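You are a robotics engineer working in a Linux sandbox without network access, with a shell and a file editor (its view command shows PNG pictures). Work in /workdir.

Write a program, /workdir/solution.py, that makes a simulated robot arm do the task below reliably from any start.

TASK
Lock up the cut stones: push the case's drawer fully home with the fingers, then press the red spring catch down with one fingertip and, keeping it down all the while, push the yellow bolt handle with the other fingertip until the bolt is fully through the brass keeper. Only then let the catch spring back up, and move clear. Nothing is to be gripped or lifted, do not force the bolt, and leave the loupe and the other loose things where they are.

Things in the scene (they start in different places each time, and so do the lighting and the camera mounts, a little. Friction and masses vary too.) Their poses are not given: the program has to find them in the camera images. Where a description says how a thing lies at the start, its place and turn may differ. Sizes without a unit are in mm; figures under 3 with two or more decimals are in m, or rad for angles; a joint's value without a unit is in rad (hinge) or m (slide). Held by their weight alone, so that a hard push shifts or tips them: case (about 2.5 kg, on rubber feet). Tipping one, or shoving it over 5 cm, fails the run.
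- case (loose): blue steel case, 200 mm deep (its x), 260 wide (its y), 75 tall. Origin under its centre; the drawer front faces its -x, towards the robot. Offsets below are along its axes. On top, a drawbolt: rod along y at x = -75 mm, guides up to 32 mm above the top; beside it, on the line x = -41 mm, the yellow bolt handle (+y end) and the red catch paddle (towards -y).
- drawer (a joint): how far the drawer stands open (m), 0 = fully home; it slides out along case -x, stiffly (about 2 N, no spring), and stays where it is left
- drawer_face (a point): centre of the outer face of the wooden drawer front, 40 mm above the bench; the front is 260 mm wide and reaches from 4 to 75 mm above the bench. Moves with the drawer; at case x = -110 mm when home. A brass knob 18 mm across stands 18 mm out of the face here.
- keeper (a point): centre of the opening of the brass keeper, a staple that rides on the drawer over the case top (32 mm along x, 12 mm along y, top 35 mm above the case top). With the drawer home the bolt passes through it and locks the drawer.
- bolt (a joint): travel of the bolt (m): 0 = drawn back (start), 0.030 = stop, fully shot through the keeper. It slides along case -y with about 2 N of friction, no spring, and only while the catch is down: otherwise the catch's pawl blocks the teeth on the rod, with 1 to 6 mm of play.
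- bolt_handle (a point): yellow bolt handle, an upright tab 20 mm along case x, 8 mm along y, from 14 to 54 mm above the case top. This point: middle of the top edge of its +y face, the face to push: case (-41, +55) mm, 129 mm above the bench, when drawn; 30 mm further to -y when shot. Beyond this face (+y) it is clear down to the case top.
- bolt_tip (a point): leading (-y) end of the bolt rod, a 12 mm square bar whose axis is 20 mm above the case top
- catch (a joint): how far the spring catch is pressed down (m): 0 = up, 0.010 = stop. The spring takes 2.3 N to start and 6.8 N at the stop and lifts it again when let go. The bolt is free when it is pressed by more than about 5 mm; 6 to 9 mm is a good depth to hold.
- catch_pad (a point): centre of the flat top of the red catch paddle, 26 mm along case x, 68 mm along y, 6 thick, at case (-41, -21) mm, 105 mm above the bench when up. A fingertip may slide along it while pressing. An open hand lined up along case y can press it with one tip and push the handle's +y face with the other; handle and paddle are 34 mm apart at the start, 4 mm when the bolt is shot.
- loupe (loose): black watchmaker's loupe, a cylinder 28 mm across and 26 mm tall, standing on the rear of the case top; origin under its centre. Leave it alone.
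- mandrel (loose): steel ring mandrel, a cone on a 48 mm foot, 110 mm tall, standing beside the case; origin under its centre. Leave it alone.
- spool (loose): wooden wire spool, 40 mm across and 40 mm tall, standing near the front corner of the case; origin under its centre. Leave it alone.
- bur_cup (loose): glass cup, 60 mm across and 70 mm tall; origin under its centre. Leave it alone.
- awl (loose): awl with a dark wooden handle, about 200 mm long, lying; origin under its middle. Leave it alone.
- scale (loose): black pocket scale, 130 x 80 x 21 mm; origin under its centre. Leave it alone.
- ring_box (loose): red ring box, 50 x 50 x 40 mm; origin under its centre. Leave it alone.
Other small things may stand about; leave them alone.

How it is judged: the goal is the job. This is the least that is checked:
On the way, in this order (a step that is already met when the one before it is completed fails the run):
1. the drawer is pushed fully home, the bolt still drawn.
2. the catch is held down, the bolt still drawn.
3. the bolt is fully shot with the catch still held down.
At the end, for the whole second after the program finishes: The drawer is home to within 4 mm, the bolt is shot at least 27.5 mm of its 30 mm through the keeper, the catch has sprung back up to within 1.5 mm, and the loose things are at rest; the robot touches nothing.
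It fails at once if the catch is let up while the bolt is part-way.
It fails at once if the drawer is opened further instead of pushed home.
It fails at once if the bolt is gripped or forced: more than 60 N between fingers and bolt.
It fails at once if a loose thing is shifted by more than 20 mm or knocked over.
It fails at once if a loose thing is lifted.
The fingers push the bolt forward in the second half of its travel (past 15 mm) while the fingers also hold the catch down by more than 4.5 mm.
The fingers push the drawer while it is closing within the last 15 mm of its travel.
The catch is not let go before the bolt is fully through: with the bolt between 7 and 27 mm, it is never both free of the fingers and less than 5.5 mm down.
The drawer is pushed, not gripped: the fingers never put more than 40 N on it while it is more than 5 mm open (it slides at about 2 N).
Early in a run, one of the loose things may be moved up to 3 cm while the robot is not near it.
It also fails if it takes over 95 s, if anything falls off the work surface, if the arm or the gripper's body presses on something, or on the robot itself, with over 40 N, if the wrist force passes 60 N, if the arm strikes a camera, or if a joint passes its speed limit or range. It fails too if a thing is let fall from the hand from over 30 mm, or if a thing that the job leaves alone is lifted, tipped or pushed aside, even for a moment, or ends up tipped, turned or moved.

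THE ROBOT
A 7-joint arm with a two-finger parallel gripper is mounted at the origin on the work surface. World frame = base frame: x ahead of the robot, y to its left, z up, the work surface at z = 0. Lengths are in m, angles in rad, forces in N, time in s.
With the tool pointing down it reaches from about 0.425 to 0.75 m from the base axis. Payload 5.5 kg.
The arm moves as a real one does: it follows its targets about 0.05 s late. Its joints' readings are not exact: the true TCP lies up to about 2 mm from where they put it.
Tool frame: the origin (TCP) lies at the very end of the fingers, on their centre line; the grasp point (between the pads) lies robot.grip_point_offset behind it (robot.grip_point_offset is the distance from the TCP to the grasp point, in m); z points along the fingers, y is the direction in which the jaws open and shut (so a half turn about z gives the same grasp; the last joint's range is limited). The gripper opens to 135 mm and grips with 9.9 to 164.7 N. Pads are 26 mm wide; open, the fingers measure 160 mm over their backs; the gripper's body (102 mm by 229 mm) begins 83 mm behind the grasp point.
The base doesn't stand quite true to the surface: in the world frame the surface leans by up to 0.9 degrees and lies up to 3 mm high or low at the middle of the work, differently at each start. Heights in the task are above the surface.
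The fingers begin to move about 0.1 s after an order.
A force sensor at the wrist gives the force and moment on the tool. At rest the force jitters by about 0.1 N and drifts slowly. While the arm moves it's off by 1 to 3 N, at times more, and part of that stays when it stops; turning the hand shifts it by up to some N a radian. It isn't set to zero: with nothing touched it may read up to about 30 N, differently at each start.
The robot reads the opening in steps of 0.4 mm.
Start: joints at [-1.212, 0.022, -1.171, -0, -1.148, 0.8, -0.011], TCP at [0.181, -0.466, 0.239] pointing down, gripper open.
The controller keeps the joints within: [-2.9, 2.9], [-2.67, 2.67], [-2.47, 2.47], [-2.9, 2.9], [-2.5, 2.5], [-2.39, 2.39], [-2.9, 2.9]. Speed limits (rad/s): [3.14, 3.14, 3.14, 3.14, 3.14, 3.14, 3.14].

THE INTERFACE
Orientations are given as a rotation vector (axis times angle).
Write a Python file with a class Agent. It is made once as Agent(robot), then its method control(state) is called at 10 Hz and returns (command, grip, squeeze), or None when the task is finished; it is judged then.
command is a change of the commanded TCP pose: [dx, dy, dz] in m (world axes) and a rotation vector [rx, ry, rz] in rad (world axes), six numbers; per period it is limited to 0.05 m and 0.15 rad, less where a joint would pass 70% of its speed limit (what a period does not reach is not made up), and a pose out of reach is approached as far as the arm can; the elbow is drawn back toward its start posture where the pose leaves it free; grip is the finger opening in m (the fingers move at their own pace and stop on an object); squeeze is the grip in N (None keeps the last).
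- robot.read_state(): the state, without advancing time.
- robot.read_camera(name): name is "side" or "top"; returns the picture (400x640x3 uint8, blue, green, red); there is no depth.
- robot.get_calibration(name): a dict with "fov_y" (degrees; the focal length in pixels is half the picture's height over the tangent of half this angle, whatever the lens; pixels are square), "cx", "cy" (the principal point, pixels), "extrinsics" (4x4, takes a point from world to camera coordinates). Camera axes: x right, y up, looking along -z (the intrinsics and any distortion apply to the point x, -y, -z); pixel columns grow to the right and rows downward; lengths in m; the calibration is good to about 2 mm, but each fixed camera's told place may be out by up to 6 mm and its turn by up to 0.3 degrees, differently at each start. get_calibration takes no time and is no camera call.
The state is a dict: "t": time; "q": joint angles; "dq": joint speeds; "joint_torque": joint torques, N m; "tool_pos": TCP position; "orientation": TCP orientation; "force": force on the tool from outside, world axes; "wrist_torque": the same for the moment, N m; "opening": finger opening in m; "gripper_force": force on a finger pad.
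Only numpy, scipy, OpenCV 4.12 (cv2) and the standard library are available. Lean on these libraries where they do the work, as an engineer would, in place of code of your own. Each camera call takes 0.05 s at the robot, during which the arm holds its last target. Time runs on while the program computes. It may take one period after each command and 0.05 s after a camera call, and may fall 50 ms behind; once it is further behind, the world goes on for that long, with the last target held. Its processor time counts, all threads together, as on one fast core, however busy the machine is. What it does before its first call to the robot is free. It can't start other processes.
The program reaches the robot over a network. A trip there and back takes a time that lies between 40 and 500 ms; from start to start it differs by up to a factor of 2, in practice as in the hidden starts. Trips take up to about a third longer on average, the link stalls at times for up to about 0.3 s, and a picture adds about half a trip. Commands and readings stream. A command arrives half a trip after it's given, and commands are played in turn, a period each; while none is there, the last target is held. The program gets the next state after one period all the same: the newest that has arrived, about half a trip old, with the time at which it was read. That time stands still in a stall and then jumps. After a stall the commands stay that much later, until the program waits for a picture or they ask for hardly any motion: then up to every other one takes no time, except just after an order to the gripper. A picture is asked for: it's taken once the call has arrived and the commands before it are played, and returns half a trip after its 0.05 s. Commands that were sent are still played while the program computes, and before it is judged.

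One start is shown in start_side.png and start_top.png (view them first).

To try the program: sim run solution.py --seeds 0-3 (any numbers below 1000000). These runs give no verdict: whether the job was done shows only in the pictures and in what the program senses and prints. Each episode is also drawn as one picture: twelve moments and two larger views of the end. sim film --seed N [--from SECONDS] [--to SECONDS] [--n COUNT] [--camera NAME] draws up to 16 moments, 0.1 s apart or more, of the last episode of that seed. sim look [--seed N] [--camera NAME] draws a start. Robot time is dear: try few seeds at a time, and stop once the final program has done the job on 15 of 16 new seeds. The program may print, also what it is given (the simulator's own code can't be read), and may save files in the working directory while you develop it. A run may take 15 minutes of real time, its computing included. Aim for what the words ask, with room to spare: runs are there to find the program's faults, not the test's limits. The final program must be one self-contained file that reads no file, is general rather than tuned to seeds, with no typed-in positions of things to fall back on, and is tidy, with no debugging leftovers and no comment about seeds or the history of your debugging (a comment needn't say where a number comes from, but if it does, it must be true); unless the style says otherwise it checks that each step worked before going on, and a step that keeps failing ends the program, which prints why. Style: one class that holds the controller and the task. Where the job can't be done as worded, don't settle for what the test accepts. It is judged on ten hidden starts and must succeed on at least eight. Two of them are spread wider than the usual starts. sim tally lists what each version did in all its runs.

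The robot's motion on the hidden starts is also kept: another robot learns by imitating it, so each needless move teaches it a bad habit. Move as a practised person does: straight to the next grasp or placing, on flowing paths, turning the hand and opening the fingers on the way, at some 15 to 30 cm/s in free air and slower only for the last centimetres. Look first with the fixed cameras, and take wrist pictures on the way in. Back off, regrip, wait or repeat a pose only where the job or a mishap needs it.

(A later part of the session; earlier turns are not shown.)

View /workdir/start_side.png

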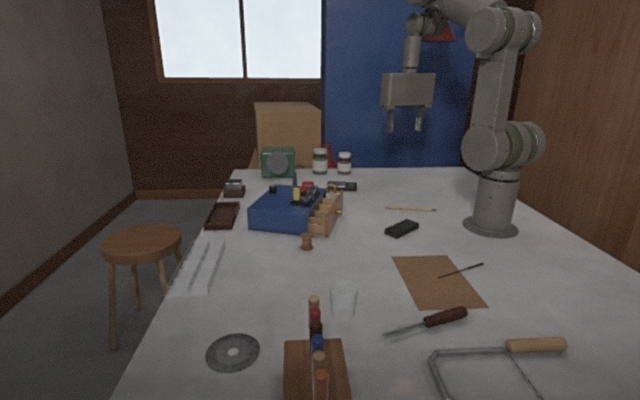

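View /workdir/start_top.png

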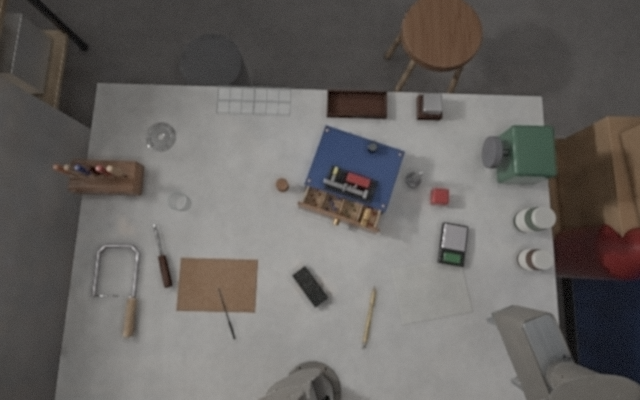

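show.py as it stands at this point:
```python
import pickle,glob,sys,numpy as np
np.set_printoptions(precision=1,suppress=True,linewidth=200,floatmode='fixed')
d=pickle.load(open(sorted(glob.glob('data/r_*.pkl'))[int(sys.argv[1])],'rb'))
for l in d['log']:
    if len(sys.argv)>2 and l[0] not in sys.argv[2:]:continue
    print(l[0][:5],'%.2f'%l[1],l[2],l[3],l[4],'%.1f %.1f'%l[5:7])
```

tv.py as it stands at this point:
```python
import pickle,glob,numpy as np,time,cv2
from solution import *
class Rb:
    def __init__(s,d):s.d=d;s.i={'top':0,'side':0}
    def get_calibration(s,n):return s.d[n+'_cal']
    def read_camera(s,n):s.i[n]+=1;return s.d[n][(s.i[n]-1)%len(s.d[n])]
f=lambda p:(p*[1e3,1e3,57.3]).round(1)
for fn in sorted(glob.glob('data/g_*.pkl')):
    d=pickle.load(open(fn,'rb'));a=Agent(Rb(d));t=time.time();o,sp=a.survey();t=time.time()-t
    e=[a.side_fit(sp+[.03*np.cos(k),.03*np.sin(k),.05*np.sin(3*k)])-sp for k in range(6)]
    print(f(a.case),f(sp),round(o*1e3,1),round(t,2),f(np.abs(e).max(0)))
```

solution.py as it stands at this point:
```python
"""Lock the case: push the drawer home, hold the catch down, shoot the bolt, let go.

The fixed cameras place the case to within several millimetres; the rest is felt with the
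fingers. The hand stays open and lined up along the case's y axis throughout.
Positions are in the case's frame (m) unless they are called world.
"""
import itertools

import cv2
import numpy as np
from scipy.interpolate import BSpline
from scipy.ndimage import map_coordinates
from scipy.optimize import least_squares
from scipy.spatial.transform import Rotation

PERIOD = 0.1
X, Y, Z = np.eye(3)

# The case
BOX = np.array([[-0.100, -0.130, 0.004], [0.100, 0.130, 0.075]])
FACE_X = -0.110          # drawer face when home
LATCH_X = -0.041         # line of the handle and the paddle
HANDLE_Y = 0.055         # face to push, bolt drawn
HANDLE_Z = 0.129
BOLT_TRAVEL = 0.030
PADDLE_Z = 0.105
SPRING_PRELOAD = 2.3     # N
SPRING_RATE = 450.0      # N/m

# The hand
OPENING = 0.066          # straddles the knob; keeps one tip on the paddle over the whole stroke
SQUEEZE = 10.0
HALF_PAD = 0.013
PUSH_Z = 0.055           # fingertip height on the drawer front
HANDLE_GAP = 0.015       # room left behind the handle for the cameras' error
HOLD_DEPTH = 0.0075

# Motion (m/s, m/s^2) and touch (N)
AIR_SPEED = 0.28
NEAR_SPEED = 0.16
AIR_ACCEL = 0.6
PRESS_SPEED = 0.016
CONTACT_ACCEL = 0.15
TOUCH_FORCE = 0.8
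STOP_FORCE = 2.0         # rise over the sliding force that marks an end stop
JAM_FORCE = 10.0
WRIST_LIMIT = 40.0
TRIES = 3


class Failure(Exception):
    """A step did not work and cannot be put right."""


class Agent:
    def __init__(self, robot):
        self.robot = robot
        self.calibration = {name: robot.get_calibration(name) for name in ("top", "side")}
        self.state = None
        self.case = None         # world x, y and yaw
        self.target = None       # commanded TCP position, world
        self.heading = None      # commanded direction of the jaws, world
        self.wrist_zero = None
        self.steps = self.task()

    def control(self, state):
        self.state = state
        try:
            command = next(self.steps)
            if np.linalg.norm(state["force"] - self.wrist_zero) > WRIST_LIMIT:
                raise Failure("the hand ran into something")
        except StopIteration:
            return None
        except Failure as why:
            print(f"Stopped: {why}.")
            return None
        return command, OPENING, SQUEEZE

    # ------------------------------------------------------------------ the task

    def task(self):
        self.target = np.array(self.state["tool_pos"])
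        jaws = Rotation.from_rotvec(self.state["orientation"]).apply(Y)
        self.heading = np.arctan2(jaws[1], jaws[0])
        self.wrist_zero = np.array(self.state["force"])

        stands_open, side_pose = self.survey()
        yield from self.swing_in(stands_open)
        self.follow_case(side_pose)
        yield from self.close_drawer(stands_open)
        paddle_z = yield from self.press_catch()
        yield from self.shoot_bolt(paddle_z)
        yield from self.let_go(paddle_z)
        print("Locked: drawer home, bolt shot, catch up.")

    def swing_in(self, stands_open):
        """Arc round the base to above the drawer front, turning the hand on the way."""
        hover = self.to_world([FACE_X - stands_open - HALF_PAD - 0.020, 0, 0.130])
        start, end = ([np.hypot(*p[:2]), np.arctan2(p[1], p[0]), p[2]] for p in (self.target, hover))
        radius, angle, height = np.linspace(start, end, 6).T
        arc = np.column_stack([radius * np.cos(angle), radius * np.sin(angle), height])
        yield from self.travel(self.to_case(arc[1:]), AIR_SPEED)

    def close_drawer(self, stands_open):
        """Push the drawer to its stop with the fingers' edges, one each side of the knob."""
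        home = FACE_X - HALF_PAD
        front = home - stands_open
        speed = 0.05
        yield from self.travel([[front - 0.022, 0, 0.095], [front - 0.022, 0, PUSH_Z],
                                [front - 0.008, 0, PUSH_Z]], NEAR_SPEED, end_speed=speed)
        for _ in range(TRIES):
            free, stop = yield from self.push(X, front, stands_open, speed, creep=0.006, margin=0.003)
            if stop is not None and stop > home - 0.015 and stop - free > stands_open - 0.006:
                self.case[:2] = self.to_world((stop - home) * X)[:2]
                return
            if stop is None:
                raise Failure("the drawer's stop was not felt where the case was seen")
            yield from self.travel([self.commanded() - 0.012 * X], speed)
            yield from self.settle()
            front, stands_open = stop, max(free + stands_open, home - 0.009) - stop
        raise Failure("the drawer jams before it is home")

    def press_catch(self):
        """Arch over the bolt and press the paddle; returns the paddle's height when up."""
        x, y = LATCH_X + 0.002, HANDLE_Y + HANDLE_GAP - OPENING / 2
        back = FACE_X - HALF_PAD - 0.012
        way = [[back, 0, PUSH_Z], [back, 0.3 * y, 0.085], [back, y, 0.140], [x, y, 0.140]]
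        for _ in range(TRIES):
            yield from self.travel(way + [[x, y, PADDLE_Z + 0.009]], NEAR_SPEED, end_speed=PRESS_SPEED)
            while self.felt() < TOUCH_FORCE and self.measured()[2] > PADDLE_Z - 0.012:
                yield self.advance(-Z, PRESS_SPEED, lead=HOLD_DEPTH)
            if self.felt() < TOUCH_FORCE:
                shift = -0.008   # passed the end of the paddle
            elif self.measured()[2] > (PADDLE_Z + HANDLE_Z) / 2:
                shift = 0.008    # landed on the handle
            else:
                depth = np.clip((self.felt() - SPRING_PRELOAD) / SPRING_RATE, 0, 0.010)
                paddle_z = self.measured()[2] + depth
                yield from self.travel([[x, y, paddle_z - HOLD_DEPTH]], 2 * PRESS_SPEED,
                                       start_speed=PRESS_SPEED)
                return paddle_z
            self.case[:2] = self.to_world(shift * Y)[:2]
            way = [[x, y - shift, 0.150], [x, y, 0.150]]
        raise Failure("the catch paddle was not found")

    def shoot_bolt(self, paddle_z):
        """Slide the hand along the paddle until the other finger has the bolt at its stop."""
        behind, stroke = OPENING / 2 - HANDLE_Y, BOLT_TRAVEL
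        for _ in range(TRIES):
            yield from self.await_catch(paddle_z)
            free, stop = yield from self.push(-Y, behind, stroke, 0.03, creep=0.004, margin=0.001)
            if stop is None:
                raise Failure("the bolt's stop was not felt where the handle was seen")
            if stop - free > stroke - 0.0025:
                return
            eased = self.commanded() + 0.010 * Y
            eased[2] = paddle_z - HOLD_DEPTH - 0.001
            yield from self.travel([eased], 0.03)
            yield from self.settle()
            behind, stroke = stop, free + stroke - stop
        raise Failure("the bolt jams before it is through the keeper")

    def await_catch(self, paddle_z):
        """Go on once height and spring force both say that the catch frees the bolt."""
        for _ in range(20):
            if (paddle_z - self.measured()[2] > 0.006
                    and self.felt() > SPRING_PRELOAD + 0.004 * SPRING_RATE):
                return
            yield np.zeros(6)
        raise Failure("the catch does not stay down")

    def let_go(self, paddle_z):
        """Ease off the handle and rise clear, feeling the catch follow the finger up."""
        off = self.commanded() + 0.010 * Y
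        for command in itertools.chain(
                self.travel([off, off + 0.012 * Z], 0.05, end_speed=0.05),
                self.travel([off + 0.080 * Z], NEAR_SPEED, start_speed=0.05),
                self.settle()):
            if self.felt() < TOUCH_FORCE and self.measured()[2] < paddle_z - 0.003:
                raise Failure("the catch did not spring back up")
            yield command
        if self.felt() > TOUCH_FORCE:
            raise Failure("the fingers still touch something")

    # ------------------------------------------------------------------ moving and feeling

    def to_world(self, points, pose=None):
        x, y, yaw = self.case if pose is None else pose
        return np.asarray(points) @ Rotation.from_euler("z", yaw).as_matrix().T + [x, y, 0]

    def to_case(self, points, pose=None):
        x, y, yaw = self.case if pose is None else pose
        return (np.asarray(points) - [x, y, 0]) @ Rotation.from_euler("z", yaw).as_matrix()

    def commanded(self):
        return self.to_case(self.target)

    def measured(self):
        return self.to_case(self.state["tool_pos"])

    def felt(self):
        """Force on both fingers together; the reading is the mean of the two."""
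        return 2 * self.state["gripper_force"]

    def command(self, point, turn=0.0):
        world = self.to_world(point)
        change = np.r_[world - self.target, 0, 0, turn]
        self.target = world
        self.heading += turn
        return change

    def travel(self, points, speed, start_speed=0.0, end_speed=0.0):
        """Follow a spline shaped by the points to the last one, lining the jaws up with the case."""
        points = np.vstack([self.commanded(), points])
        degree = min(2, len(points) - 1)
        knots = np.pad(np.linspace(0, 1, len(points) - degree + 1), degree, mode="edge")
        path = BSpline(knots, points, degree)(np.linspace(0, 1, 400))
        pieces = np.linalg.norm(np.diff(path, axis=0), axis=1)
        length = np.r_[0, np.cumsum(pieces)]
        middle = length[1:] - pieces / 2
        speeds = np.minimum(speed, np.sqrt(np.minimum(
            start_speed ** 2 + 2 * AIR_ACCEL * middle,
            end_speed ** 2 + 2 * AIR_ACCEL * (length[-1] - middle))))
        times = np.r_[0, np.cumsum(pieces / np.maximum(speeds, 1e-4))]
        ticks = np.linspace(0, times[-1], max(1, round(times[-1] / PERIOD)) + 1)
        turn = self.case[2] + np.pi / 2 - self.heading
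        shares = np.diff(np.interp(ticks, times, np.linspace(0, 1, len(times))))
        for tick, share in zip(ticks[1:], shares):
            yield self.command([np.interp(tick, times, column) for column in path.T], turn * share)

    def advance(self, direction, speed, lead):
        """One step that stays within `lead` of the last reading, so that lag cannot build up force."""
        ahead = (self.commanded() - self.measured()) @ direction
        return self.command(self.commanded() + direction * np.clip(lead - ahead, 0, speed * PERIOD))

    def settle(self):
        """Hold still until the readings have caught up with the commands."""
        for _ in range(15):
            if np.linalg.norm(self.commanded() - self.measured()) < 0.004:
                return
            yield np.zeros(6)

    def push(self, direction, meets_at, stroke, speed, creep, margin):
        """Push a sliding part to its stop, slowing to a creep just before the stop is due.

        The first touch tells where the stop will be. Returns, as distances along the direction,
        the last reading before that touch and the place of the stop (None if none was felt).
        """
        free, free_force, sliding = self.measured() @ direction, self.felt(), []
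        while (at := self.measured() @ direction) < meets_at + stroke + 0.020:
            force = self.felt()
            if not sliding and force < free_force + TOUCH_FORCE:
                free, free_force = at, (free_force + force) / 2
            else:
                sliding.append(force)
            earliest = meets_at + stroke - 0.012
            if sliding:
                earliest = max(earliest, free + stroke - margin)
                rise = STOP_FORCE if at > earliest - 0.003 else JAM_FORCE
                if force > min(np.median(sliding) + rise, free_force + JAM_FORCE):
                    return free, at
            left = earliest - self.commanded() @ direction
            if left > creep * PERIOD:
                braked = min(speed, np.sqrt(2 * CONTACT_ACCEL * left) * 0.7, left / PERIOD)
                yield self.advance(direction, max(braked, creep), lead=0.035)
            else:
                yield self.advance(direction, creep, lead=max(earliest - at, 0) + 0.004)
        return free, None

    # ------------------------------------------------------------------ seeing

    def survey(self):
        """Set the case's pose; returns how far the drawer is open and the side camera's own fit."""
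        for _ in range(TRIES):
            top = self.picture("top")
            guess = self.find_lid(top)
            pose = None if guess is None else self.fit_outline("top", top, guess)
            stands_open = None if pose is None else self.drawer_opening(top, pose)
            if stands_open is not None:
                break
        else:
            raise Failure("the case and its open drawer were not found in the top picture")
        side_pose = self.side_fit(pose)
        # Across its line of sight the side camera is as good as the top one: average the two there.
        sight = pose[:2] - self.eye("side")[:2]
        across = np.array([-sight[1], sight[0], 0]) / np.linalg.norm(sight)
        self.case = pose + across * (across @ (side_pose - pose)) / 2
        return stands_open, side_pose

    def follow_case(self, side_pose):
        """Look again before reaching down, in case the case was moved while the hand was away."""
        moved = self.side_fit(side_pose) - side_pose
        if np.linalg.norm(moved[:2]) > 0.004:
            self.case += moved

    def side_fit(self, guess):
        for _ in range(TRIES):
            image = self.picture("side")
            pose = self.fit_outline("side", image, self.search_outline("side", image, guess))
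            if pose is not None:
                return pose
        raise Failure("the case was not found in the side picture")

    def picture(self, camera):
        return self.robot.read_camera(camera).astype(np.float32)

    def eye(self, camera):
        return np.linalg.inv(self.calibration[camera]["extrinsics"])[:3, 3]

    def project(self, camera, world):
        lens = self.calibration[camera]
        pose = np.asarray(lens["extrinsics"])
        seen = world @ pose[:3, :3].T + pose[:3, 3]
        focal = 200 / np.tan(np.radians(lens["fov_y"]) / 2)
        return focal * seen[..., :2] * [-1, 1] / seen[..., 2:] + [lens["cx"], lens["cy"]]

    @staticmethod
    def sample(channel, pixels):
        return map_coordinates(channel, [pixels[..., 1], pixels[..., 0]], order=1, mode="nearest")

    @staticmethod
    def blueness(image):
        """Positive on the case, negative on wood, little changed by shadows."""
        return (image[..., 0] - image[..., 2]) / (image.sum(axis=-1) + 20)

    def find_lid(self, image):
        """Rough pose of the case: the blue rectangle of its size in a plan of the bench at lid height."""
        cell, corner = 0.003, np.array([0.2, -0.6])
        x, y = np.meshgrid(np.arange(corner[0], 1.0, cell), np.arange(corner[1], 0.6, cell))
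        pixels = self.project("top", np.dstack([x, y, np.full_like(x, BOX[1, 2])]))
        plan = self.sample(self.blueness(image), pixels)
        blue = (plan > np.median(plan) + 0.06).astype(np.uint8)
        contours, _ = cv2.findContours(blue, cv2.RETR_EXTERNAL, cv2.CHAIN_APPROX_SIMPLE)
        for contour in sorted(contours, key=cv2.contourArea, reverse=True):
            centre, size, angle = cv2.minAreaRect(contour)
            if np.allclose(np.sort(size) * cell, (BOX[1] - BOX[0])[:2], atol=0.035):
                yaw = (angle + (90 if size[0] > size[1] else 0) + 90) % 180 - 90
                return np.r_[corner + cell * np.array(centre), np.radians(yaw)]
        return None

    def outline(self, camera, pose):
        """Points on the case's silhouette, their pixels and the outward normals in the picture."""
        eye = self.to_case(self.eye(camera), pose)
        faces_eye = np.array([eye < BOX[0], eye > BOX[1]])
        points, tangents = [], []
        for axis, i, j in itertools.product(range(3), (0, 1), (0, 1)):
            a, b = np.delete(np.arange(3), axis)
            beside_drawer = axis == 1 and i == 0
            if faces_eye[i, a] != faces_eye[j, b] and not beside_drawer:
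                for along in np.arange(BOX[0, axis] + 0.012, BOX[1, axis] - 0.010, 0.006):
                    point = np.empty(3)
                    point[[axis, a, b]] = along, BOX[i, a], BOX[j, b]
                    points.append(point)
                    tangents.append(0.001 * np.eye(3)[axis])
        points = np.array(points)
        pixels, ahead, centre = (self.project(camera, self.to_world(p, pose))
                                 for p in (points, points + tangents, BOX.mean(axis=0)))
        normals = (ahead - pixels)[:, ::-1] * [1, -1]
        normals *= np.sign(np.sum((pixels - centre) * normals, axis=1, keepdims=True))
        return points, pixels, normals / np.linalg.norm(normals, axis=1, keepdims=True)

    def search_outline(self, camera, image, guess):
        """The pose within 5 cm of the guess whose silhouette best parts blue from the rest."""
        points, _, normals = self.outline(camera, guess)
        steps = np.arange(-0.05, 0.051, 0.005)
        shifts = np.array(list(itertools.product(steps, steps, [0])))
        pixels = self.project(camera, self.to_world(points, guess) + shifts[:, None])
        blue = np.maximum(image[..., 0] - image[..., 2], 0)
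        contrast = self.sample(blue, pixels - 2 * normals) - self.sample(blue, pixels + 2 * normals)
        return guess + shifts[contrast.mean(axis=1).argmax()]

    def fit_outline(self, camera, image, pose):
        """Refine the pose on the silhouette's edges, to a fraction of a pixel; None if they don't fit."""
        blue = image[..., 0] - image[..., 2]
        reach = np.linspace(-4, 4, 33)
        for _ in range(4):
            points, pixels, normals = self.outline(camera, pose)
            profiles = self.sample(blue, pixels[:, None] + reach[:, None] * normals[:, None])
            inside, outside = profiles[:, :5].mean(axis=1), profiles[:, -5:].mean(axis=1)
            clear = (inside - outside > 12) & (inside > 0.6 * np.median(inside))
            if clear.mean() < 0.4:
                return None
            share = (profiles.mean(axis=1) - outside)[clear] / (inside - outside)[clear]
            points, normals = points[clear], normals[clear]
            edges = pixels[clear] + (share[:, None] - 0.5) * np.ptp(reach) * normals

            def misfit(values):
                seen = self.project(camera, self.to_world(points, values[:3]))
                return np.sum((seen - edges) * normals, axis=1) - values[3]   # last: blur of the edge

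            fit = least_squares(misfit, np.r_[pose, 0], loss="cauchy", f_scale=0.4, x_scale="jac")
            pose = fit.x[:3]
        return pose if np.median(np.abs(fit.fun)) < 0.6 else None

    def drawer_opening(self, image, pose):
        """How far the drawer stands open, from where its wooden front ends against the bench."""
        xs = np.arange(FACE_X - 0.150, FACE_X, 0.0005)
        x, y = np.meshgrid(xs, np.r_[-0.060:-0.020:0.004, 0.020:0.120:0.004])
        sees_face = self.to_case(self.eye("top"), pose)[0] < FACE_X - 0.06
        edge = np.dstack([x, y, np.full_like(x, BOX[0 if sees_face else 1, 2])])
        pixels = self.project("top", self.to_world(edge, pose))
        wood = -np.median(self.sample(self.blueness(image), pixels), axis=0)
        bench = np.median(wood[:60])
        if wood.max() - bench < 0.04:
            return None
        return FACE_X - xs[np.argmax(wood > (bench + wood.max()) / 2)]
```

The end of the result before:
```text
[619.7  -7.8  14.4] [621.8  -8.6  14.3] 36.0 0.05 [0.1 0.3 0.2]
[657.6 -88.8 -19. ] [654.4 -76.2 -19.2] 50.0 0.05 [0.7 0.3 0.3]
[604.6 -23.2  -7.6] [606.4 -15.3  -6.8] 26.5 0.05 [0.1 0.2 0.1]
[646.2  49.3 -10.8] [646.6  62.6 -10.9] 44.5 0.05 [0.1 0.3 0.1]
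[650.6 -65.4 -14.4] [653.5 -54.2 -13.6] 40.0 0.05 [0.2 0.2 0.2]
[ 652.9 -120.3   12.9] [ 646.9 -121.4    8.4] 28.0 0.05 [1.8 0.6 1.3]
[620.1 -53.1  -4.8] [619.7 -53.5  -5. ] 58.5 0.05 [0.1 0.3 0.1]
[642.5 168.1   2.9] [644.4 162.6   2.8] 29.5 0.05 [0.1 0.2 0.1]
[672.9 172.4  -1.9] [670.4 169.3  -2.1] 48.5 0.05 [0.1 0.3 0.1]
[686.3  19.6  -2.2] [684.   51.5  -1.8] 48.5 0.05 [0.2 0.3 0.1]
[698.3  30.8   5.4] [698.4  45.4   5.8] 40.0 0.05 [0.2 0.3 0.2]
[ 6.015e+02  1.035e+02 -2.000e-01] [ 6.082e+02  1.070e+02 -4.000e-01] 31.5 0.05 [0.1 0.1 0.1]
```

```bash
cd /workdir; cat > tv2.py <<'E'
exec(open('tv.py').read().split('for fn')[0])
o=[]
for i in (5,9,0,2):
    d=pickle.load(open(sorted(glob.glob('data/g_*.pkl'))[i],'rb'));a=Agent(Rb(d));_,sp=a.survey()
    im=cv2.resize(d['side'][0],None,fx=7,fy=7,interpolation=cv2.INTER_CUBIC)
    P,px,n=a.outline('side',sp)
    for p in px: cv2.circle(im,tuple(((p+.5)*7-.5).round().astype(int).tolist()),1,(0,255,0),-1)
    c=(px.mean(0)*7).astype(int);o.append(im[c[1]-260:c[1]+260,c[0]-330:c[0]+470])
cv2.imwrite('z.png',np.vstack([np.hstack(o[:2]),np.hstack(o[2:])]))
E
python3 tv2.py
```

View /workdir/z.png

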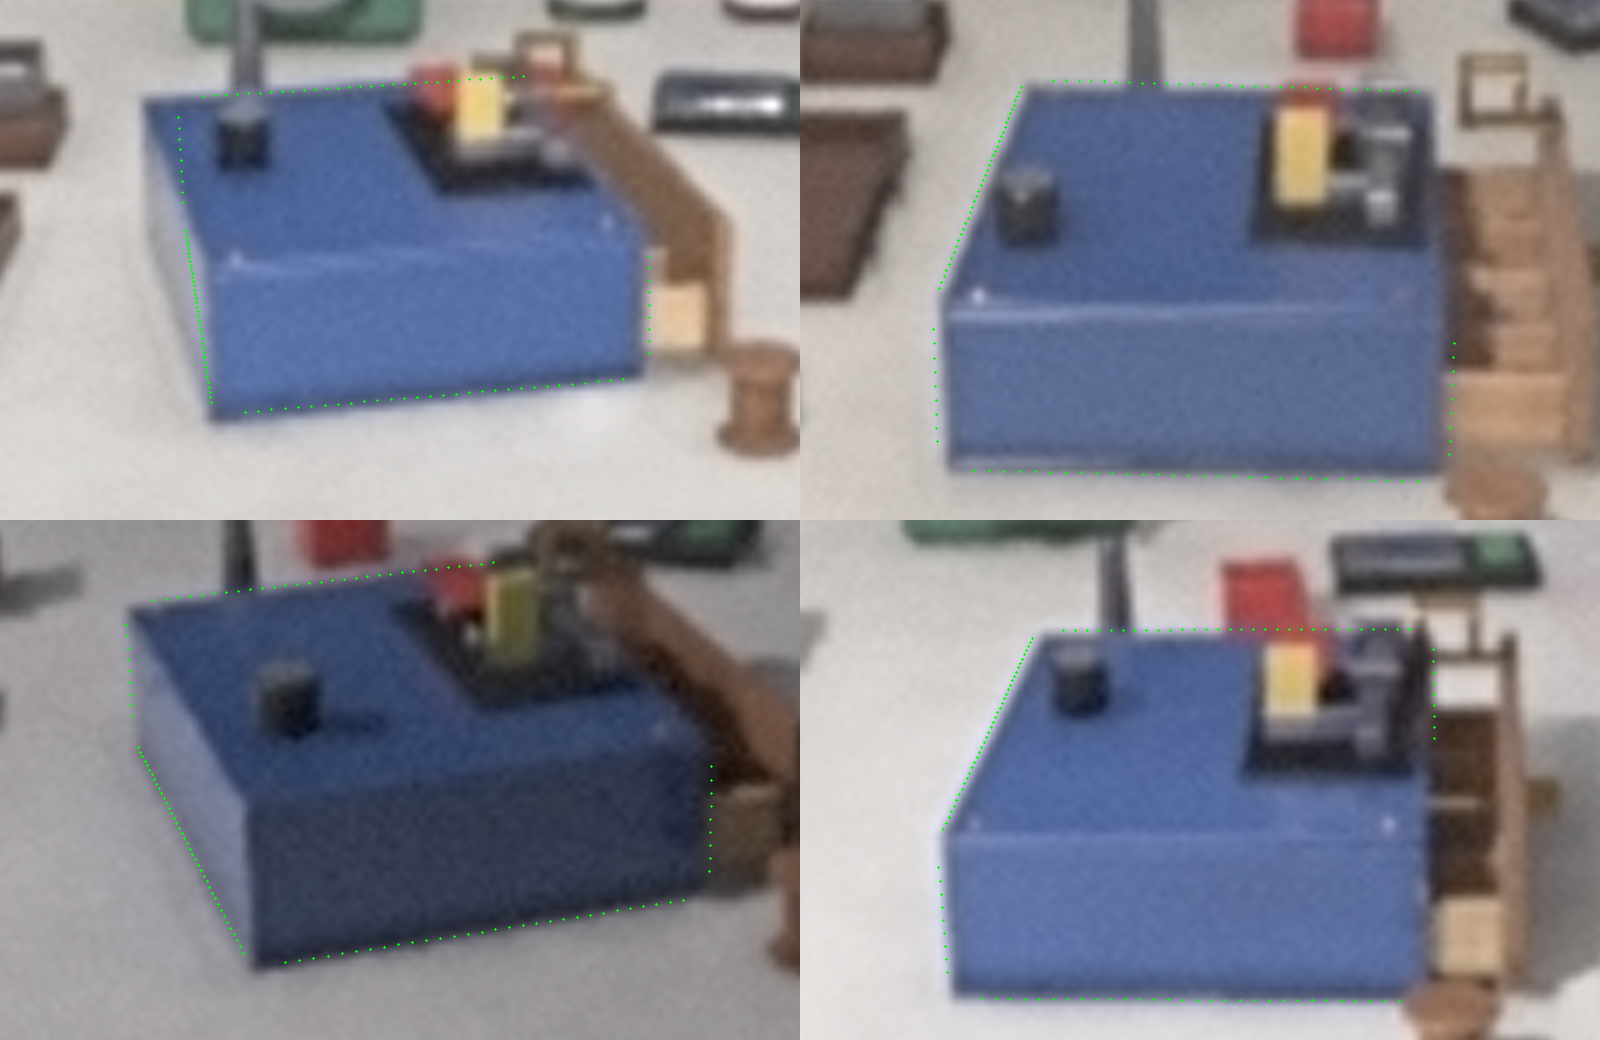

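```bash
cd /workdir; python3 - <<'E'
s=open('solution.py').read()
s=s.replace("""eye > BOX[1]])
""","""eye > BOX[1]])
        faces_eye[1, 0] = False   # the back is only ever seen at a glance, and then mirrors the bench
""")
open('solution.py','w').write(s)
E
python3 tv.py; cat solution.py hook.py > dev.py; sim run dev.py --seeds 11; python3 show.py -1
```

```text
[621.9  -7.9  14.4] [626.1  -9.1  16.4] 36.0 0.05 [0.2 0.2 0.3]
[657.6 -88.8 -19. ] [654.4 -76.2 -19.2] 50.0 0.05 [0.7 0.3 0.3]
[604.6 -23.2  -7.6] [606.4 -15.3  -6.8] 26.5 0.05 [0.1 0.2 0.1]
[646.2  49.3 -10.8] [646.6  62.6 -10.9] 44.5 0.05 [0.1 0.3 0.1]
[650.6 -65.4 -14.4] [653.5 -54.2 -13.6] 40.0 0.05 [0.2 0.2 0.2]
[ 657.9 -120.1   12.9] [ 656.8 -120.3   12.5] 28.0 0.05 [0.1 0.3 0.1]
[620.1 -53.1  -4.8] [619.7 -53.5  -5. ] 58.5 0.04 [0.1 0.3 0.1]
[642.5 168.1   2.9] [644.4 162.6   2.8] 29.5 0.05 [0.1 0.2 0.1]
[672.9 172.4  -1.9] [670.4 169.3  -2.1] 48.5 0.05 [0.1 0.3 0.1]
[686.3  19.6  -2.2] [684.   51.5  -1.8] 48.5 0.05 [0.2 0.3 0.1]
[698.3  30.8   5.4] [698.4  45.4   5.8] 40.0 0.05 [0.1 0.3 0.1]
[ 6.015e+02  1.035e+02 -2.000e-01] [ 6.082e+02  1.070e+02 -4.000e-01] 31.5 0.05 [0.1 0.1 0.1]
seed 11: ran (24.86 s)
  peaks (forces smoothed over 0.04 s; joint_speed as a share of its limit): {'wrist_N': 36.81, 'joint_speed': 0.2}
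  printed:
    side-guess [13.2  3.2 -0.2]
    case [ 6.015e+02  1.035e+02 -2.000e-01] open 31.5
    side-guess [ 0.1  0.1 -0. ]
    push t=8.3 [1. 0. 0.] free-exp -10.5 stop-exp 0.2 travel-exp 10.8
    paddle 101.2
    push t=12.8 [-0. -1. -0.] free-exp -9.5 stop-exp -34.9 travel-exp -25.3
    push t=15.5 [-0. -1. -0.] free-exp 9.2 stop-exp -13.8 travel-exp -22.9
    push t=23.2 [-0. -1. -0.] free-exp 9.7 stop-exp 8992.3 travel-exp 8982.6
    Stopped: the bolt's stop was not felt where the handle was seen.
    depth 8.7..9.9 Fx 10.9 Fy 23.1 Fz 31.0 felt 31.7
seed 11 drawn, picture: /workdir/pics/film_14_11.png
1 run
swing 0.00 [-415.2 -567.5  237.2] [-419.4 -570.4  238.0] [0.0 0.0 0.0] 0.0 135.3
swing 1.04 [-406.2 -561.3  235.5] [-419.4 -570.4  238.0] [0.0 0.1 0.1] 0.0 135.3
swing 1.14 [-392.3 -551.5  232.9] [-419.4 -570.4  238.0] [0.1 0.1 0.0] 0.0 135.3
swing 1.24 [-373.6 -538.0  229.4] [-419.4 -570.4  238.0] [ 0.0 -0.0  0.2] 0.0 135.3
swing 1.34 [-351.4 -521.3  225.1] [-419.2 -570.4  238.0] [-1.5 -0.6 -0.1] 0.0 135.3
swing 1.44 [-329.3 -504.0  220.8] [-414.8 -567.7  238.2] [-1.2 -1.7  0.2] 0.0 129.7
swing 1.54 [-307.9 -485.9  216.5] [-404.9 -561.2  236.5] [-0.9 -1.3  0.4] 0.0 111.6
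swing 1.64 [-287.1 -467.0  212.1] [-390.0 -550.7  233.6] [-1.3 -0.7  0.7] 0.0 91.6
swing 1.74 [-267.6 -446.9  207.8] [-370.7 -536.7  230.0] [-0.8 -0.4  1.1] 0.0 72.4
swing 1.84 [-249.8 -425.2  203.4] [-348.5 -520.0  225.8] [ 0.4 -1.4  0.2] 0.0 66.7
swing 1.94 [-233.5 -402.4  199.0] [-326.4 -502.4  221.5] [-0.4 -0.6  0.4] 0.0 66.0
swing 2.04 [-218.5 -378.7  194.5] [-305.0 -484.2  217.1] [ 0.6 -0.3  0.5] 0.0 66.0
swing 2.13 [-205.0 -354.2  190.0] [-286.0 -466.8  213.1] [ 0.8 -0.8  0.6] 0.0 66.0
swing 2.24 [-193.0 -328.8  185.5] [-265.0 -444.8  208.4] [-0.1 -0.6  0.2] 0.0 66.0
swing 2.34 [-182.5 -302.8  181.1] [-247.4 -423.0  204.0] [ 0.6 -1.0  0.1] 0.0 66.0
swing 2.44 [-173.6 -276.2  176.5] [-231.2 -400.1  199.6] [ 0.3 -0.6  1.0] 0.0 66.0
swing 2.54 [-166.4 -249.2  171.9] [-216.3 -376.2  195.1] [-0.0 -0.9  1.3] 0.0 66.0
swing 2.64 [-160.9 -221.7  167.4] [-203.0 -351.6  190.6] [ 0.4 -0.3  0.6] 0.0 66.0
swing 2.74 [-157.0 -193.9  162.8] [-191.8 -327.5  186.4] [-0.4 -1.7  0.2] 0.0 66.0
swing 2.84 [-155.4 -166.0  158.1] [-181.7 -302.3  182.1] [ 1.0 -0.8  1.0] 0.0 66.0
swing 2.94 [-156.0 -138.0  153.4] [-172.9 -275.6  177.5] [ 0.8 -0.5  1.1] 0.0 66.0
swing 3.04 [-158.0 -110.1  148.7] [-165.7 -248.5  173.0] [ 1.0 -0.3  0.2] 0.0 66.0
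swing 3.14 [-161.1  -82.2  144.0] [-160.2 -221.0  168.4] [ 0.2 -0.1  0.9] 0.0 66.0
swing 3.24 [-165.0  -54.8  139.4] [-156.5 -193.2  163.8] [ 1.1 -0.9  0.1] 0.0 66.0
swing 3.34 [-168.6  -32.2  135.5] [-154.9 -165.2  159.1] [ 0.9 -0.1  0.1] 0.0 66.0
swing 3.44 [-171.6  -15.5  132.7] [-155.5 -137.2  154.5] [ 1.6 -0.4  0.7] 0.0 66.0
swing 3.53 [-173.6   -4.9  130.8] [-157.4 -111.6  150.2] [ 0.7 -1.6  1.5] 0.0 66.0
swing 3.64 [-174.5   -0.0  130.0] [-160.7  -81.4  145.1] [0.6 0.9 0.7] 0.0 66.0
close 3.74 [-174.7   -0.0  126.3] [-164.7  -54.5  140.5] [-0.2  1.4  0.2] 0.0 66.0
close 4.41 [-175.2    0.0  116.6] [-174.6   -0.3  131.3] [ 0.4 -0.3  0.5] 0.0 66.0
close 4.51 [-175.9   -0.0  101.5] [-174.5   -0.3  131.2] [ 0.2 -0.0  0.4] 0.0 66.0
close 4.61 [-176.4    0.0   85.4] [-174.4   -0.3  131.2] [ 0.3 -0.1  0.3] 0.0 66.0
close 4.71 [-176.2   -0.0   69.3] [-174.3   -0.3  130.7] [ 0.5 -0.2  1.3] 0.0 66.0
close 4.81 [-170.1    0.0   57.1] [-174.5   -0.3  126.1] [0.3 0.5 1.7] 0.0 66.0
close 4.91 [-162.5   -0.0   55.0] [-174.9   -0.4  115.6] [-0.1  0.2  1.0] 0.0 66.0
close 5.01 [-157.5   -0.0   55.0] [-175.3   -0.5  100.8] [-0.4 -0.8  1.1] 0.0 66.0
close 5.11 [-152.5   -0.0   55.0] [-175.7   -0.6   84.9] [-0.7  0.1  0.9] 0.0 66.0
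close 5.20 [-147.5   -0.0   55.0] [-175.2   -0.5   70.2] [-0.9 -0.1 -0.8] 0.0 66.0
close 5.31 [-143.2    0.0   55.0] [-169.5    0.9   57.3] [2.6 0.6 1.6] 0.0 66.0
close 5.40 [-139.7    0.0   55.0] [-165.0    1.2   51.8] [ 0.1  0.0 -0.8] 0.0 66.0
close 5.51 [-137.1    0.0   55.0] [-156.6    1.6   52.7] [-4.9  0.9 -2.0] 2.4 66.0
close 5.61 [-135.3   -0.0   55.0] [-152.5    0.9   53.6] [-3.1  1.1 -1.7] 2.7 66.0
close 5.71 [-134.7    0.0   55.0] [-147.2    0.4   54.3] [-2.3  0.4 -2.4] 2.5 66.0
close 5.81 [-134.1    0.0   55.0] [-142.6    0.1   54.9] [-1.8  0.5 -1.9] 2.4 66.0
close 5.91 [-133.5    0.0   55.0] [-139.1   -0.1   55.2] [-1.5  1.1 -1.5] 2.3 66.0
close 6.01 [-132.9    0.0   55.0] [-136.5   -0.2   55.4] [-1.5  1.1 -1.4] 2.1 66.0
close 6.11 [-132.3    0.0   55.0] [-134.9   -0.3   55.5] [-1.8  1.1 -1.3] 2.0 66.0
close 6.21 [-131.7    0.0   55.0] [-134.4   -0.3   55.5] [-2.1  1.4 -1.2] 2.1 66.0
close 6.31 [-131.1    0.0   55.0] [-133.9   -0.3   55.5] [-2.2  1.2 -1.4] 2.1 66.0
close 6.41 [-130.5    0.0   55.0] [-133.3   -0.3   55.5] [-2.0  1.1 -1.3] 2.1 66.0
close 6.51 [-129.9    0.0   55.0] [-132.8   -0.3   55.5] [-2.1  1.3 -1.5] 2.1 66.0
close 6.60 [-129.3    0.0   55.0] [-132.2   -0.3   55.5] [-2.1  1.3 -1.4] 2.1 66.0
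close 6.71 [-128.7    0.0   55.0] [-131.6   -0.3   55.5] [-1.9  1.3 -1.8] 2.1 66.0
close 6.81 [-128.1    0.0   55.0] [-131.0   -0.3   55.6] [-2.0  1.5 -1.8] 2.1 66.0
close 6.91 [-127.5    0.0   55.0] [-130.4   -0.3   55.6] [-1.7  1.2 -1.6] 2.1 66.0
close 7.01 [-126.9    0.0   55.0] [-129.8   -0.3   55.6] [-2.0  1.3 -1.6] 2.1 66.0
close 7.11 [-126.3    0.0   55.0] [-129.2   -0.3   55.6] [-2.1  1.3 -1.5] 2.1 66.0
close 7.21 [-125.7    0.0   55.0] [-128.6   -0.3   55.6] [-2.2  1.2 -1.3] 2.1 66.0
close 7.31 [-125.1    0.0   55.0] [-128.0   -0.3   55.6] [-2.1  1.2 -1.2] 2.1 66.0
close 7.41 [-124.5    0.0   55.0] [-127.3   -0.3   55.6] [-2.0  1.0 -1.3] 2.1 66.0
close 7.51 [-123.9    0.0   55.0] [-126.7   -0.3   55.6] [-2.0  1.1 -1.0] 2.1 66.0
close 7.61 [-123.3    0.0   55.0] [-126.1   -0.3   55.6] [-2.0  0.8 -1.1] 2.1 66.0
close 7.71 [-122.7    0.0   55.0] [-125.5   -0.3   55.6] [-1.8  0.9 -0.8] 2.1 66.0
close 7.81 [-122.1    0.0   55.0] [-124.9   -0.3   55.6] [-1.6  0.6 -0.9] 2.1 66.0
close 7.91 [-121.5    0.0   55.0] [-124.3   -0.3   55.6] [-1.9  0.6 -1.1] 2.1 66.0
close 8.01 [-120.9    0.0   55.0] [-123.7   -0.3   55.6] [-1.9  0.7 -0.9] 2.1 66.0
close 8.11 [-120.3    0.0   55.0] [-123.2   -0.3   55.6] [-1.7  0.8 -0.7] 2.0 66.0
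close 8.20 [-119.7    0.0   55.0] [-122.8   -0.3   55.6] [-2.7  1.2  0.3] 3.3 66.0
press 8.31 [-123.4    0.1   55.2] [-123.0   -0.3   55.5] [-4.9  1.8  2.3] 5.5 66.0
press 8.40 [-131.4    1.4   58.9] [-123.0   -0.3   55.5] [-6.8  2.2  3.9] 7.2 66.0
press 8.51 [-135.0    6.2   71.7] [-122.9   -0.4   55.5] [-8.7  2.8  5.5] 9.1 66.0
press 8.61 [-135.0   12.1   86.1] [-122.9   -0.4   55.5] [-10.6   3.3   7.1] 10.9 66.0
press 8.71 [-135.0   18.4  100.3] [-122.9   -0.4   55.6] [-10.9   3.7   7.7] 11.3 66.0
press 8.81 [-134.9   25.0  114.5] [-123.1   -0.5   56.0] [-0.2 -0.6 -1.9] 0.7 66.0
press 8.91 [-129.8   31.1  127.6] [-127.7   -0.1   60.9] [-1.0 -1.6 -1.9] 0.0 66.0
press 9.00 [-117.4   35.0  135.7] [-132.3    3.9   68.8] [-0.1 -0.7 -1.4] 0.0 66.0
press 9.11 [-102.3   36.6  139.2] [-134.3   10.7   84.7] [-0.4 -1.0  0.0] 0.0 66.0
press 9.21 [-86.7  37.0 140.0] [-134.2   17.8  100.3] [ 1.0 -1.1  0.9] 0.0 66.0
press 9.31 [-71.2  37.0 139.1] [-133.6   24.7  115.8] [-1.4  0.6 -1.3] 0.0 66.0
press 9.41 [-56.0  37.0 135.7] [-128.1   30.8  131.9] [-0.3  1.3  2.2] 0.0 66.0
press 9.51 [-43.6  37.0 127.6] [-118.1   34.2  140.4] [-0.1 -0.8  0.8] 0.0 66.0
press 9.61 [-39.4  37.0 118.5] [-103.2   38.0  144.0] [0.0 0.8 0.8] 0.0 66.0
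press 9.71 [-39.0  37.0 114.0] [-88.0  39.3 144.8] [-0.1  0.3  0.2] 0.0 66.0
press 9.81 [-39.0  37.0 114.0] [-72.6  39.6 143.8] [ 0.4 -0.6  1.0] 0.0 66.0
press 9.91 [-39.0  37.0 114.0] [-57.5  39.8 140.3] [ 0.3 -0.3  1.6] 0.0 66.0
press 10.01 [-39.0  37.0 114.0] [-45.7  39.8 132.3] [2.9 0.7 0.8] 0.0 66.0
press 10.11 [-39.0  37.0 114.0] [-42.9  38.7 123.8] [ 1.2  0.3 -1.3] 0.0 66.0
press 10.21 [-39.0  37.0 112.7] [-39.7  38.4 120.2] [ 1.4 -0.4 -0.4] 0.0 66.0
press 10.31 [-39.0  37.0 111.1] [-39.0  37.8 118.4] [ 0.7 -0.1  0.6] 0.0 66.0
press 10.41 [-39.0  37.0 109.5] [-39.0  37.2 117.0] [0.5 0.2 0.1] 0.0 66.0
press 10.51 [-39.0  37.0 108.4] [-39.0  36.9 115.9] [0.7 0.4 0.2] 0.0 66.0
press 10.61 [-39.0  37.0 107.7] [-39.0  36.7 115.2] [0.4 0.2 0.5] 0.0 66.0
press 10.71 [-39.0  37.0 106.1] [-39.1  36.6 113.5] [ 0.4 -0.0  0.1] 0.0 66.0
press 10.81 [-39.0  37.0 104.5] [-39.2  36.6 111.6] [ 0.3 -0.3 -0.1] 0.0 66.0
press 10.91 [-39.0  37.0 102.9] [-38.9  36.7 110.0] [ 0.4 -0.1 -0.1] 0.0 66.0
press 11.01 [-39.0  37.0 101.4] [-38.9  36.7 108.9] [ 0.3 -0.4  0.1] 0.0 66.0
press 11.10 [-39.0  37.0 100.7] [-38.9  36.7 108.2] [ 0.3 -0.3  0.6] 0.0 66.0
press 11.21 [-39.0  37.0  99.1] [-39.1  36.6 106.5] [ 0.4 -0.4  0.2] 0.0 66.0
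press 11.31 [-39.0  37.0  97.5] [-38.9  36.7 104.9] [ 0.7 -0.3  0.3] 0.0 66.0
press 11.41 [-39.0  37.0  95.9] [-38.8  36.7 103.3] [ 0.3 -0.1  0.1] 0.0 66.0
press 11.51 [-39.0  37.0  94.4] [-38.9  36.7 101.9] [ 0.7 -0.3  0.2] 0.3 66.0
press 11.61 [-39.0  37.0  93.7] [-38.9  36.7 101.2] [ 0.1 -0.3  2.5] 2.1 66.0
shoot 11.71 [-39.0  37.0  93.7] [-38.9  36.7  99.8] [ 0.1 -0.4  3.0] 2.7 66.0
shoot 11.81 [-39.0  37.0  93.7] [-38.9  36.7  98.1] [-0.1 -0.4  4.2] 3.5 66.0
shoot 11.91 [-39.0  37.0  93.7] [-38.9  36.7  96.5] [-0.6 -0.7  4.6] 4.2 66.0
shoot 12.01 [-39.0  34.0  93.7] [-38.9  36.7  95.1] [-0.2 -0.5  5.3] 4.8 66.0
shoot 12.10 [-39.0  31.0  93.7] [-38.9  36.7  94.4] [-0.5 -0.5  5.5] 5.1 66.0
shoot 12.21 [-39.0  28.0  93.7] [-38.9  36.7  94.4] [-0.4 -0.6  5.7] 5.1 66.0
shoot 12.31 [-39.0  25.0  93.7] [-38.9  36.7  94.3] [-0.2 -0.8  5.7] 5.1 66.0
shoot 12.41 [-39.0  22.0  93.7] [-38.8  36.5  94.3] [-0.9  2.7  5.9] 5.1 66.0
shoot 12.51 [-39.0  19.0  93.7] [-38.2  34.4  93.5] [-0.8  4.5  5.7] 5.5 66.0
shoot 12.61 [-39.0  16.0  93.7] [-37.9  31.5  92.5] [0.2 4.7 6.1] 6.0 66.0
shoot 12.71 [-39.0  13.0  93.7] [-37.6  28.8  91.6] [-1.9 10.8 13.5] 14.1 66.0
shoot 12.81 [-39.0  15.2  93.5] [-37.2  26.9  91.4] [-5.2 21.1 25.1] 24.8 65.6
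shoot 12.91 [-39.0  18.0  93.2] [-36.8  24.5  91.5] [-5.6 20.2 23.0] 22.8 64.5
shoot 13.00 [-39.0  20.8  93.0] [-36.1  21.9  91.5] [-3.7 18.9 21.8] 21.6 65.6
shoot 13.11 [-39.0  23.0  92.7] [-35.5  18.8  91.6] [-3.0 18.6 21.5] 20.9 65.6
shoot 13.21 [-39.0  23.0  92.7] [-35.1  16.2  91.6] [-2.2 14.0 21.4] 21.1 66.0
shoot 13.31 [-39.0  23.0  92.7] [-35.1  16.2  91.6] [-2.1 13.9 21.6] 21.4 66.0
shoot 13.40 [-39.0  23.0  92.7] [-35.1  16.6  91.6] [ 0.8  5.7 20.7] 20.7 66.0
shoot 13.51 [-39.0  23.0  92.7] [-35.2  17.5  91.6] [ 5.6 -9.7 19.8] 19.5 66.0
shoot 13.60 [-39.0  23.0  92.7] [-35.3  17.7  91.6] [  6.4 -10.3  16.6] 16.3 66.0
shoot 13.71 [-39.0  23.0  92.7] [-35.3  17.7  91.6] [ 6.5 -9.7 16.2] 16.0 66.0
shoot 13.81 [-39.0  23.0  92.7] [-35.3  17.7  91.6] [ 6.5 -9.7 16.1] 15.9 66.0
shoot 13.91 [-39.0  23.0  92.7] [-35.3  17.7  91.6] [ 6.7 -9.7 16.3] 15.9 66.0
shoot 14.01 [-39.0  23.0  92.7] [-35.3  17.7  91.6] [ 6.6 -9.6 16.2] 15.9 66.0
shoot 14.11 [-39.0  23.0  92.7] [-35.3  17.7  91.6] [ 6.4 -9.6 16.1] 15.9 66.0
shoot 14.20 [-39.0  23.0  92.7] [-35.3  17.7  91.6] [ 6.6 -9.7 16.3] 15.9 66.0
shoot 14.31 [-39.0  23.0  92.7] [-35.3  17.7  91.6] [ 6.5 -9.6 16.1] 15.9 66.0
shoot 14.41 [-39.0  23.0  92.7] [-35.3  17.7  91.6] [ 6.4 -9.6 16.2] 15.9 66.0
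shoot 14.51 [-39.0  23.0  92.7] [-35.3  17.7  91.6] [ 6.5 -9.7 16.3] 15.9 66.0
shoot 14.61 [-39.0  23.0  92.7] [-35.3  17.7  91.6] [ 6.4 -9.5 16.2] 15.9 66.0
shoot 14.71 [-39.0  20.0  92.7] [-35.3  17.7  91.6] [ 6.5 -9.8 16.2] 15.9 66.0
shoot 14.81 [-39.0  17.0  92.7] [-35.3  17.7  91.6] [ 6.5 -9.7 16.2] 15.9 66.0
shoot 14.91 [-39.0  14.7  92.7] [-35.3  17.7  91.6] [ 6.5 -9.6 16.1] 15.9 66.0
shoot 15.01 [-39.0  13.5  92.7] [-35.3  17.7  91.6] [ 6.6 -9.6 16.3] 15.9 66.0
shoot 15.11 [-39.0  10.5  92.7] [-35.2  17.7  91.6] [  3.8 -10.3  18.2] 17.9 66.0
shoot 15.21 [-39.0   7.5  92.7] [-35.1  17.4  91.6] [ 2.0 -4.4 18.1] 18.1 66.0
shoot 15.30 [-39.0   4.5  92.7] [-35.1  16.6  91.6] [-1.4 11.0 19.8] 19.5 66.0
shoot 15.41 [-39.0   1.5  92.7] [-35.0  16.0  91.5] [-4.3 19.9 23.3] 22.9 65.6
shoot 15.51 [-39.0   3.7  92.7] [-35.1  15.3  91.3] [-5.4 23.1 31.0] 31.7 64.5
shoot 15.61 [-39.0   6.5  92.7] [-34.8  13.1  91.4] [-2.9 21.3 27.9] 27.9 63.7
shoot 15.70 [-39.0   9.3  92.7] [-34.4  10.4  91.4] [-1.9 20.9 26.9] 26.9 63.7
shoot 15.81 [-39.0  11.5  92.7] [-34.1   7.1  91.4] [-1.1 20.6 26.5] 26.3 63.7
shoot 15.90 [-39.0  11.5  92.7] [-33.9   4.6  91.5] [-0.5 17.5 26.0] 25.5 64.1
shoot 16.00 [-39.0  11.5  92.7] [-33.8   4.6  91.5] [-0.2 20.0 25.8] 25.4 65.2
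shoot 16.11 [-39.0  11.5  92.7] [-33.9   5.3  91.5] [ 3.7 10.6 24.8] 24.6 65.6
shoot 16.21 [-39.0  11.5  92.7] [-34.0   6.2  91.5] [ 8.3 -6.0 24.5] 24.0 66.0
shoot 16.31 [-39.0  11.5  92.7] [-34.1   6.5  91.5] [ 10.3 -10.0  23.0] 22.6 66.0
shoot 16.41 [-39.0  11.5  92.7] [-34.1   6.4  91.5] [10.2 -8.3 22.5] 22.0 66.0
shoot 16.51 [-39.0  11.5  92.7] [-34.1   6.4  91.5] [10.0 -8.5 22.4] 22.0 66.0
shoot 16.61 [-39.0  11.5  92.7] [-34.1   6.4  91.5] [10.1 -8.5 22.4] 22.0 66.0
shoot 16.71 [-39.0  11.5  92.7] [-34.1   6.4  91.5] [10.1 -8.3 22.5] 22.0 66.0
shoot 16.80 [-39.0  11.5  92.7] [-34.1   6.4  91.5] [10.2 -8.4 22.3] 22.0 66.0
shoot 16.91 [-39.0  11.5  92.7] [-34.1   6.4  91.5] [10.2 -8.4 22.3] 22.0 66.0
shoot 17.01 [-39.0  11.5  92.7] [-34.1   6.4  91.5] [10.1 -8.3 22.3] 22.0 66.0
shoot 17.10 [-39.0  11.5  92.7] [-34.1   6.4  91.5] [10.1 -8.4 22.3] 22.0 66.0
shoot 17.21 [-39.0  11.5  92.7] [-34.1   6.4  91.5] [10.1 -8.4 22.3] 22.0 66.0
shoot 17.31 [-39.0  11.5  92.7] [-34.1   6.4  91.5] [10.1 -8.5 22.3] 22.0 66.0
shoot 17.41 [-39.0   8.5  92.7] [-34.1   6.4  91.5] [10.1 -8.4 22.4] 22.0 66.0
shoot 17.51 [-39.0   6.0  92.7] [-34.1   6.4  91.5] [10.0 -8.4 22.2] 22.0 66.0
shoot 17.61 [-39.0   4.5  92.7] [-34.1   6.4  91.5] [10.1 -8.4 22.3] 22.0 66.0
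shoot 17.71 [-39.0   4.1  92.7] [-34.1   6.4  91.5] [10.0 -8.4 22.2] 22.0 66.0
shoot 17.81 [-39.0   3.7  92.7] [-34.1   6.4  91.5] [10.2 -8.4 22.3] 22.0 66.0
shoot 17.91 [-39.0   3.3  92.7] [-34.0   6.2  91.5] [ 9.4 -3.0 22.2] 21.8 66.0
shoot 18.01 [-39.0   2.9  92.7] [-33.9   5.5  91.5] [ 5.4  8.9 22.7] 22.7 66.0
shoot 18.11 [-39.0  -0.1  92.7] [-33.9   5.3  91.5] [ 3.2 14.1 23.3] 23.2 66.0
shoot 18.21 [-39.0  -3.1  92.7] [-33.9   5.3  91.5] [ 2.9 14.1 23.4] 23.5 66.0
shoot 18.31 [-39.0  -6.1  92.7] [-33.9   5.3  91.5] [ 2.5 14.1 23.6] 23.7 66.0
shoot 18.40 [-39.0  -9.1  92.7] [-33.9   5.1  91.5] [ 1.8 17.7 23.6] 23.7 66.0
shoot 18.51 [-39.0 -12.1  92.7] [-33.9   4.7  91.5] [-0.1 20.7 24.1] 24.2 65.2
shoot 18.61 [-39.0 -14.6  92.7] [-33.8   2.3  91.5] [-0.8 20.1 25.8] 26.0 63.7
shoot 18.71 [-39.0 -16.3  92.7] [-33.6  -0.8  91.5] [ 0.3 20.9 25.4] 25.5 63.7
shoot 18.81 [-39.0 -16.7  92.7] [-33.5  -3.8  91.5] [ 0.2 20.5 25.4] 25.2 64.1
shoot 18.91 [-39.0 -17.1  92.7] [-33.5  -6.9  91.5] [ 0.7 20.8 25.8] 25.5 64.1
shoot 19.01 [-39.0 -17.5  92.7] [-33.4  -9.9  91.5] [ 0.0 20.1 25.7] 25.3 64.1
shoot 19.11 [-39.0 -17.9  92.7] [-33.4 -12.4  91.5] [ 0.2 19.4 25.9] 25.4 64.5
shoot 19.21 [-39.0 -18.3  92.7] [-33.4 -14.0  91.5] [ 1.2 20.1 25.5] 25.3 64.5
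shoot 19.31 [-39.0 -18.7  92.7] [-33.4 -14.4  91.5] [ 1.0 20.5 25.6] 25.5 64.5
shoot 19.41 [-39.0 -19.1  92.7] [-33.4 -14.7  91.5] [ 0.8 20.7 25.4] 25.5 64.5
shoot 19.51 [-39.0 -19.5  92.7] [-33.4 -15.1  91.5] [ 0.8 20.8 25.5] 25.4 64.5
shoot 19.61 [-39.0 -19.9  92.7] [-33.4 -15.5  91.5] [ 0.9 20.5 25.7] 25.5 64.5
shoot 19.71 [-39.0 -20.3  92.7] [-33.4 -15.9  91.5] [ 0.8 20.3 25.5] 25.5 64.5
shoot 19.80 [-39.0 -20.4  92.7] [-33.4 -16.3  91.5] [ 1.0 20.3 25.5] 25.6 64.5
shoot 19.91 [-39.0 -20.7  92.7] [-33.4 -16.7  91.5] [ 1.1 19.8 25.6] 25.6 64.5
shoot 20.00 [-39.0 -21.1  92.7] [-33.4 -17.1  91.5] [ 0.9 20.3 25.6] 25.6 64.5
shoot 20.11 [-39.0 -21.5  92.7] [-33.4 -17.5  91.5] [ 1.0 20.3 25.5] 25.6 64.5
shoot 20.21 [-39.0 -21.9  92.7] [-33.4 -17.9  91.5] [ 1.0 20.0 25.6] 25.5 64.5
shoot 20.31 [-39.0 -22.1  92.7] [-33.4 -18.1  91.5] [ 1.0 21.3 25.2] 25.9 64.5
shoot 20.41 [-39.0 -22.4  92.7] [-33.4 -18.4  91.5] [ 1.3 19.7 25.2] 25.2 64.8
shoot 20.51 [-39.0 -22.7  92.7] [-33.4 -18.7  91.5] [ 0.9 22.7 25.1] 26.5 64.8
shoot 20.61 [-39.0 -23.1  92.7] [-33.4 -19.2  91.6] [ 0.8 20.1 25.4] 25.7 64.8
shoot 20.71 [-39.0 -23.5  92.7] [-33.4 -19.6  91.6] [ 0.5 20.4 25.4] 25.5 64.8
shoot 20.81 [-39.0 -23.8  92.7] [-33.4 -19.8  91.6] [ 0.5 20.4 25.6] 25.5 64.8
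shoot 20.91 [-39.0 -24.1  92.7] [-33.4 -20.1  91.6] [ 0.5 20.4 25.4] 25.5 64.8
shoot 21.01 [-39.0 -24.5  92.7] [-33.4 -20.5  91.6] [ 0.4 20.5 25.4] 25.5 64.8
shoot 21.11 [-39.0 -24.8  92.7] [-33.4 -20.8  91.6] [ 0.2 22.2 25.4] 25.9 64.8
shoot 21.21 [-39.0 -25.2  92.7] [-33.4 -21.2  91.6] [ 0.6 21.5 25.6] 25.7 64.8
shoot 21.31 [-39.0 -25.5  92.7] [-33.4 -21.5  91.6] [ 0.7 21.2 25.6] 25.7 64.8
shoot 21.41 [-39.0 -25.7  92.7] [-33.4 -21.7  91.6] [ 0.6 21.2 25.6] 25.7 64.8
shoot 21.51 [-39.0 -26.1  92.7] [-33.4 -22.1  91.6] [ 0.5 21.0 25.5] 25.7 64.8
shoot 21.61 [-39.0 -26.5  92.7] [-33.4 -22.5  91.6] [ 0.4 21.2 25.6] 25.6 64.8
shoot 21.70 [-39.0 -26.8  92.7] [-33.4 -22.8  91.6] [ 0.9 20.7 25.3] 25.2 64.8
shoot 21.80 [-39.0 -27.1  92.7] [-33.4 -23.1  91.6] [ 0.4 21.3 25.9] 26.1 64.8
shoot 21.91 [-39.0 -27.4  92.7] [-33.4 -23.4  91.6] [ 0.2 21.8 25.8] 26.1 64.8
shoot 22.01 [-39.0 -27.8  92.7] [-33.4 -23.8  91.6] [ 0.1 21.5 26.0] 26.2 64.8
shoot 22.11 [-39.0 -28.1  92.7] [-33.4 -24.1  91.6] [ 0.1 21.4 26.0] 26.2 64.8
shoot 22.21 [-39.0 -28.5  92.7] [-33.4 -24.5  91.6] [ 0.4 21.3 26.0] 26.2 64.8
shoot 22.31 [-39.0 -28.8  92.7] [-33.4 -24.8  91.6] [ 0.2 21.5 26.0] 26.3 64.8
shoot 22.40 [-39.0 -29.1  92.7] [-33.4 -25.1  91.6] [ 0.3 20.8 26.0] 26.2 64.8
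shoot 22.51 [-39.0 -29.4  92.7] [-33.3 -25.4  91.6] [ 0.4 21.6 26.1] 26.4 64.8
shoot 22.61 [-39.0 -29.8  92.7] [-33.3 -25.8  91.6] [ 0.3 21.4 25.9] 26.3 64.8
shoot 22.71 [-39.0 -30.2  92.7] [-33.3 -26.2  91.6] [ 0.3 21.2 25.9] 26.2 65.2
shoot 22.81 [-39.0 -30.5  92.7] [-33.3 -26.5  91.6] [ 0.7 21.4 26.1] 26.1 65.2
shoot 22.91 [-39.0 -30.8  92.7] [-33.3 -26.8  91.6] [ 0.6 21.4 26.1] 26.2 65.2
shoot 23.01 [-39.0 -31.1  92.7] [-33.3 -27.1  91.6] [ 0.6 21.2 26.0] 26.1 65.2
shoot 23.11 [-39.0 -31.5  92.7] [-33.3 -27.5  91.6] [ 0.8 21.5 25.5] 26.1 65.2
- 23.20 [-39.0 -31.5  92.7] [-33.3 -27.8  91.6] [ 0.6 20.9 25.8] 26.0 65.2
```

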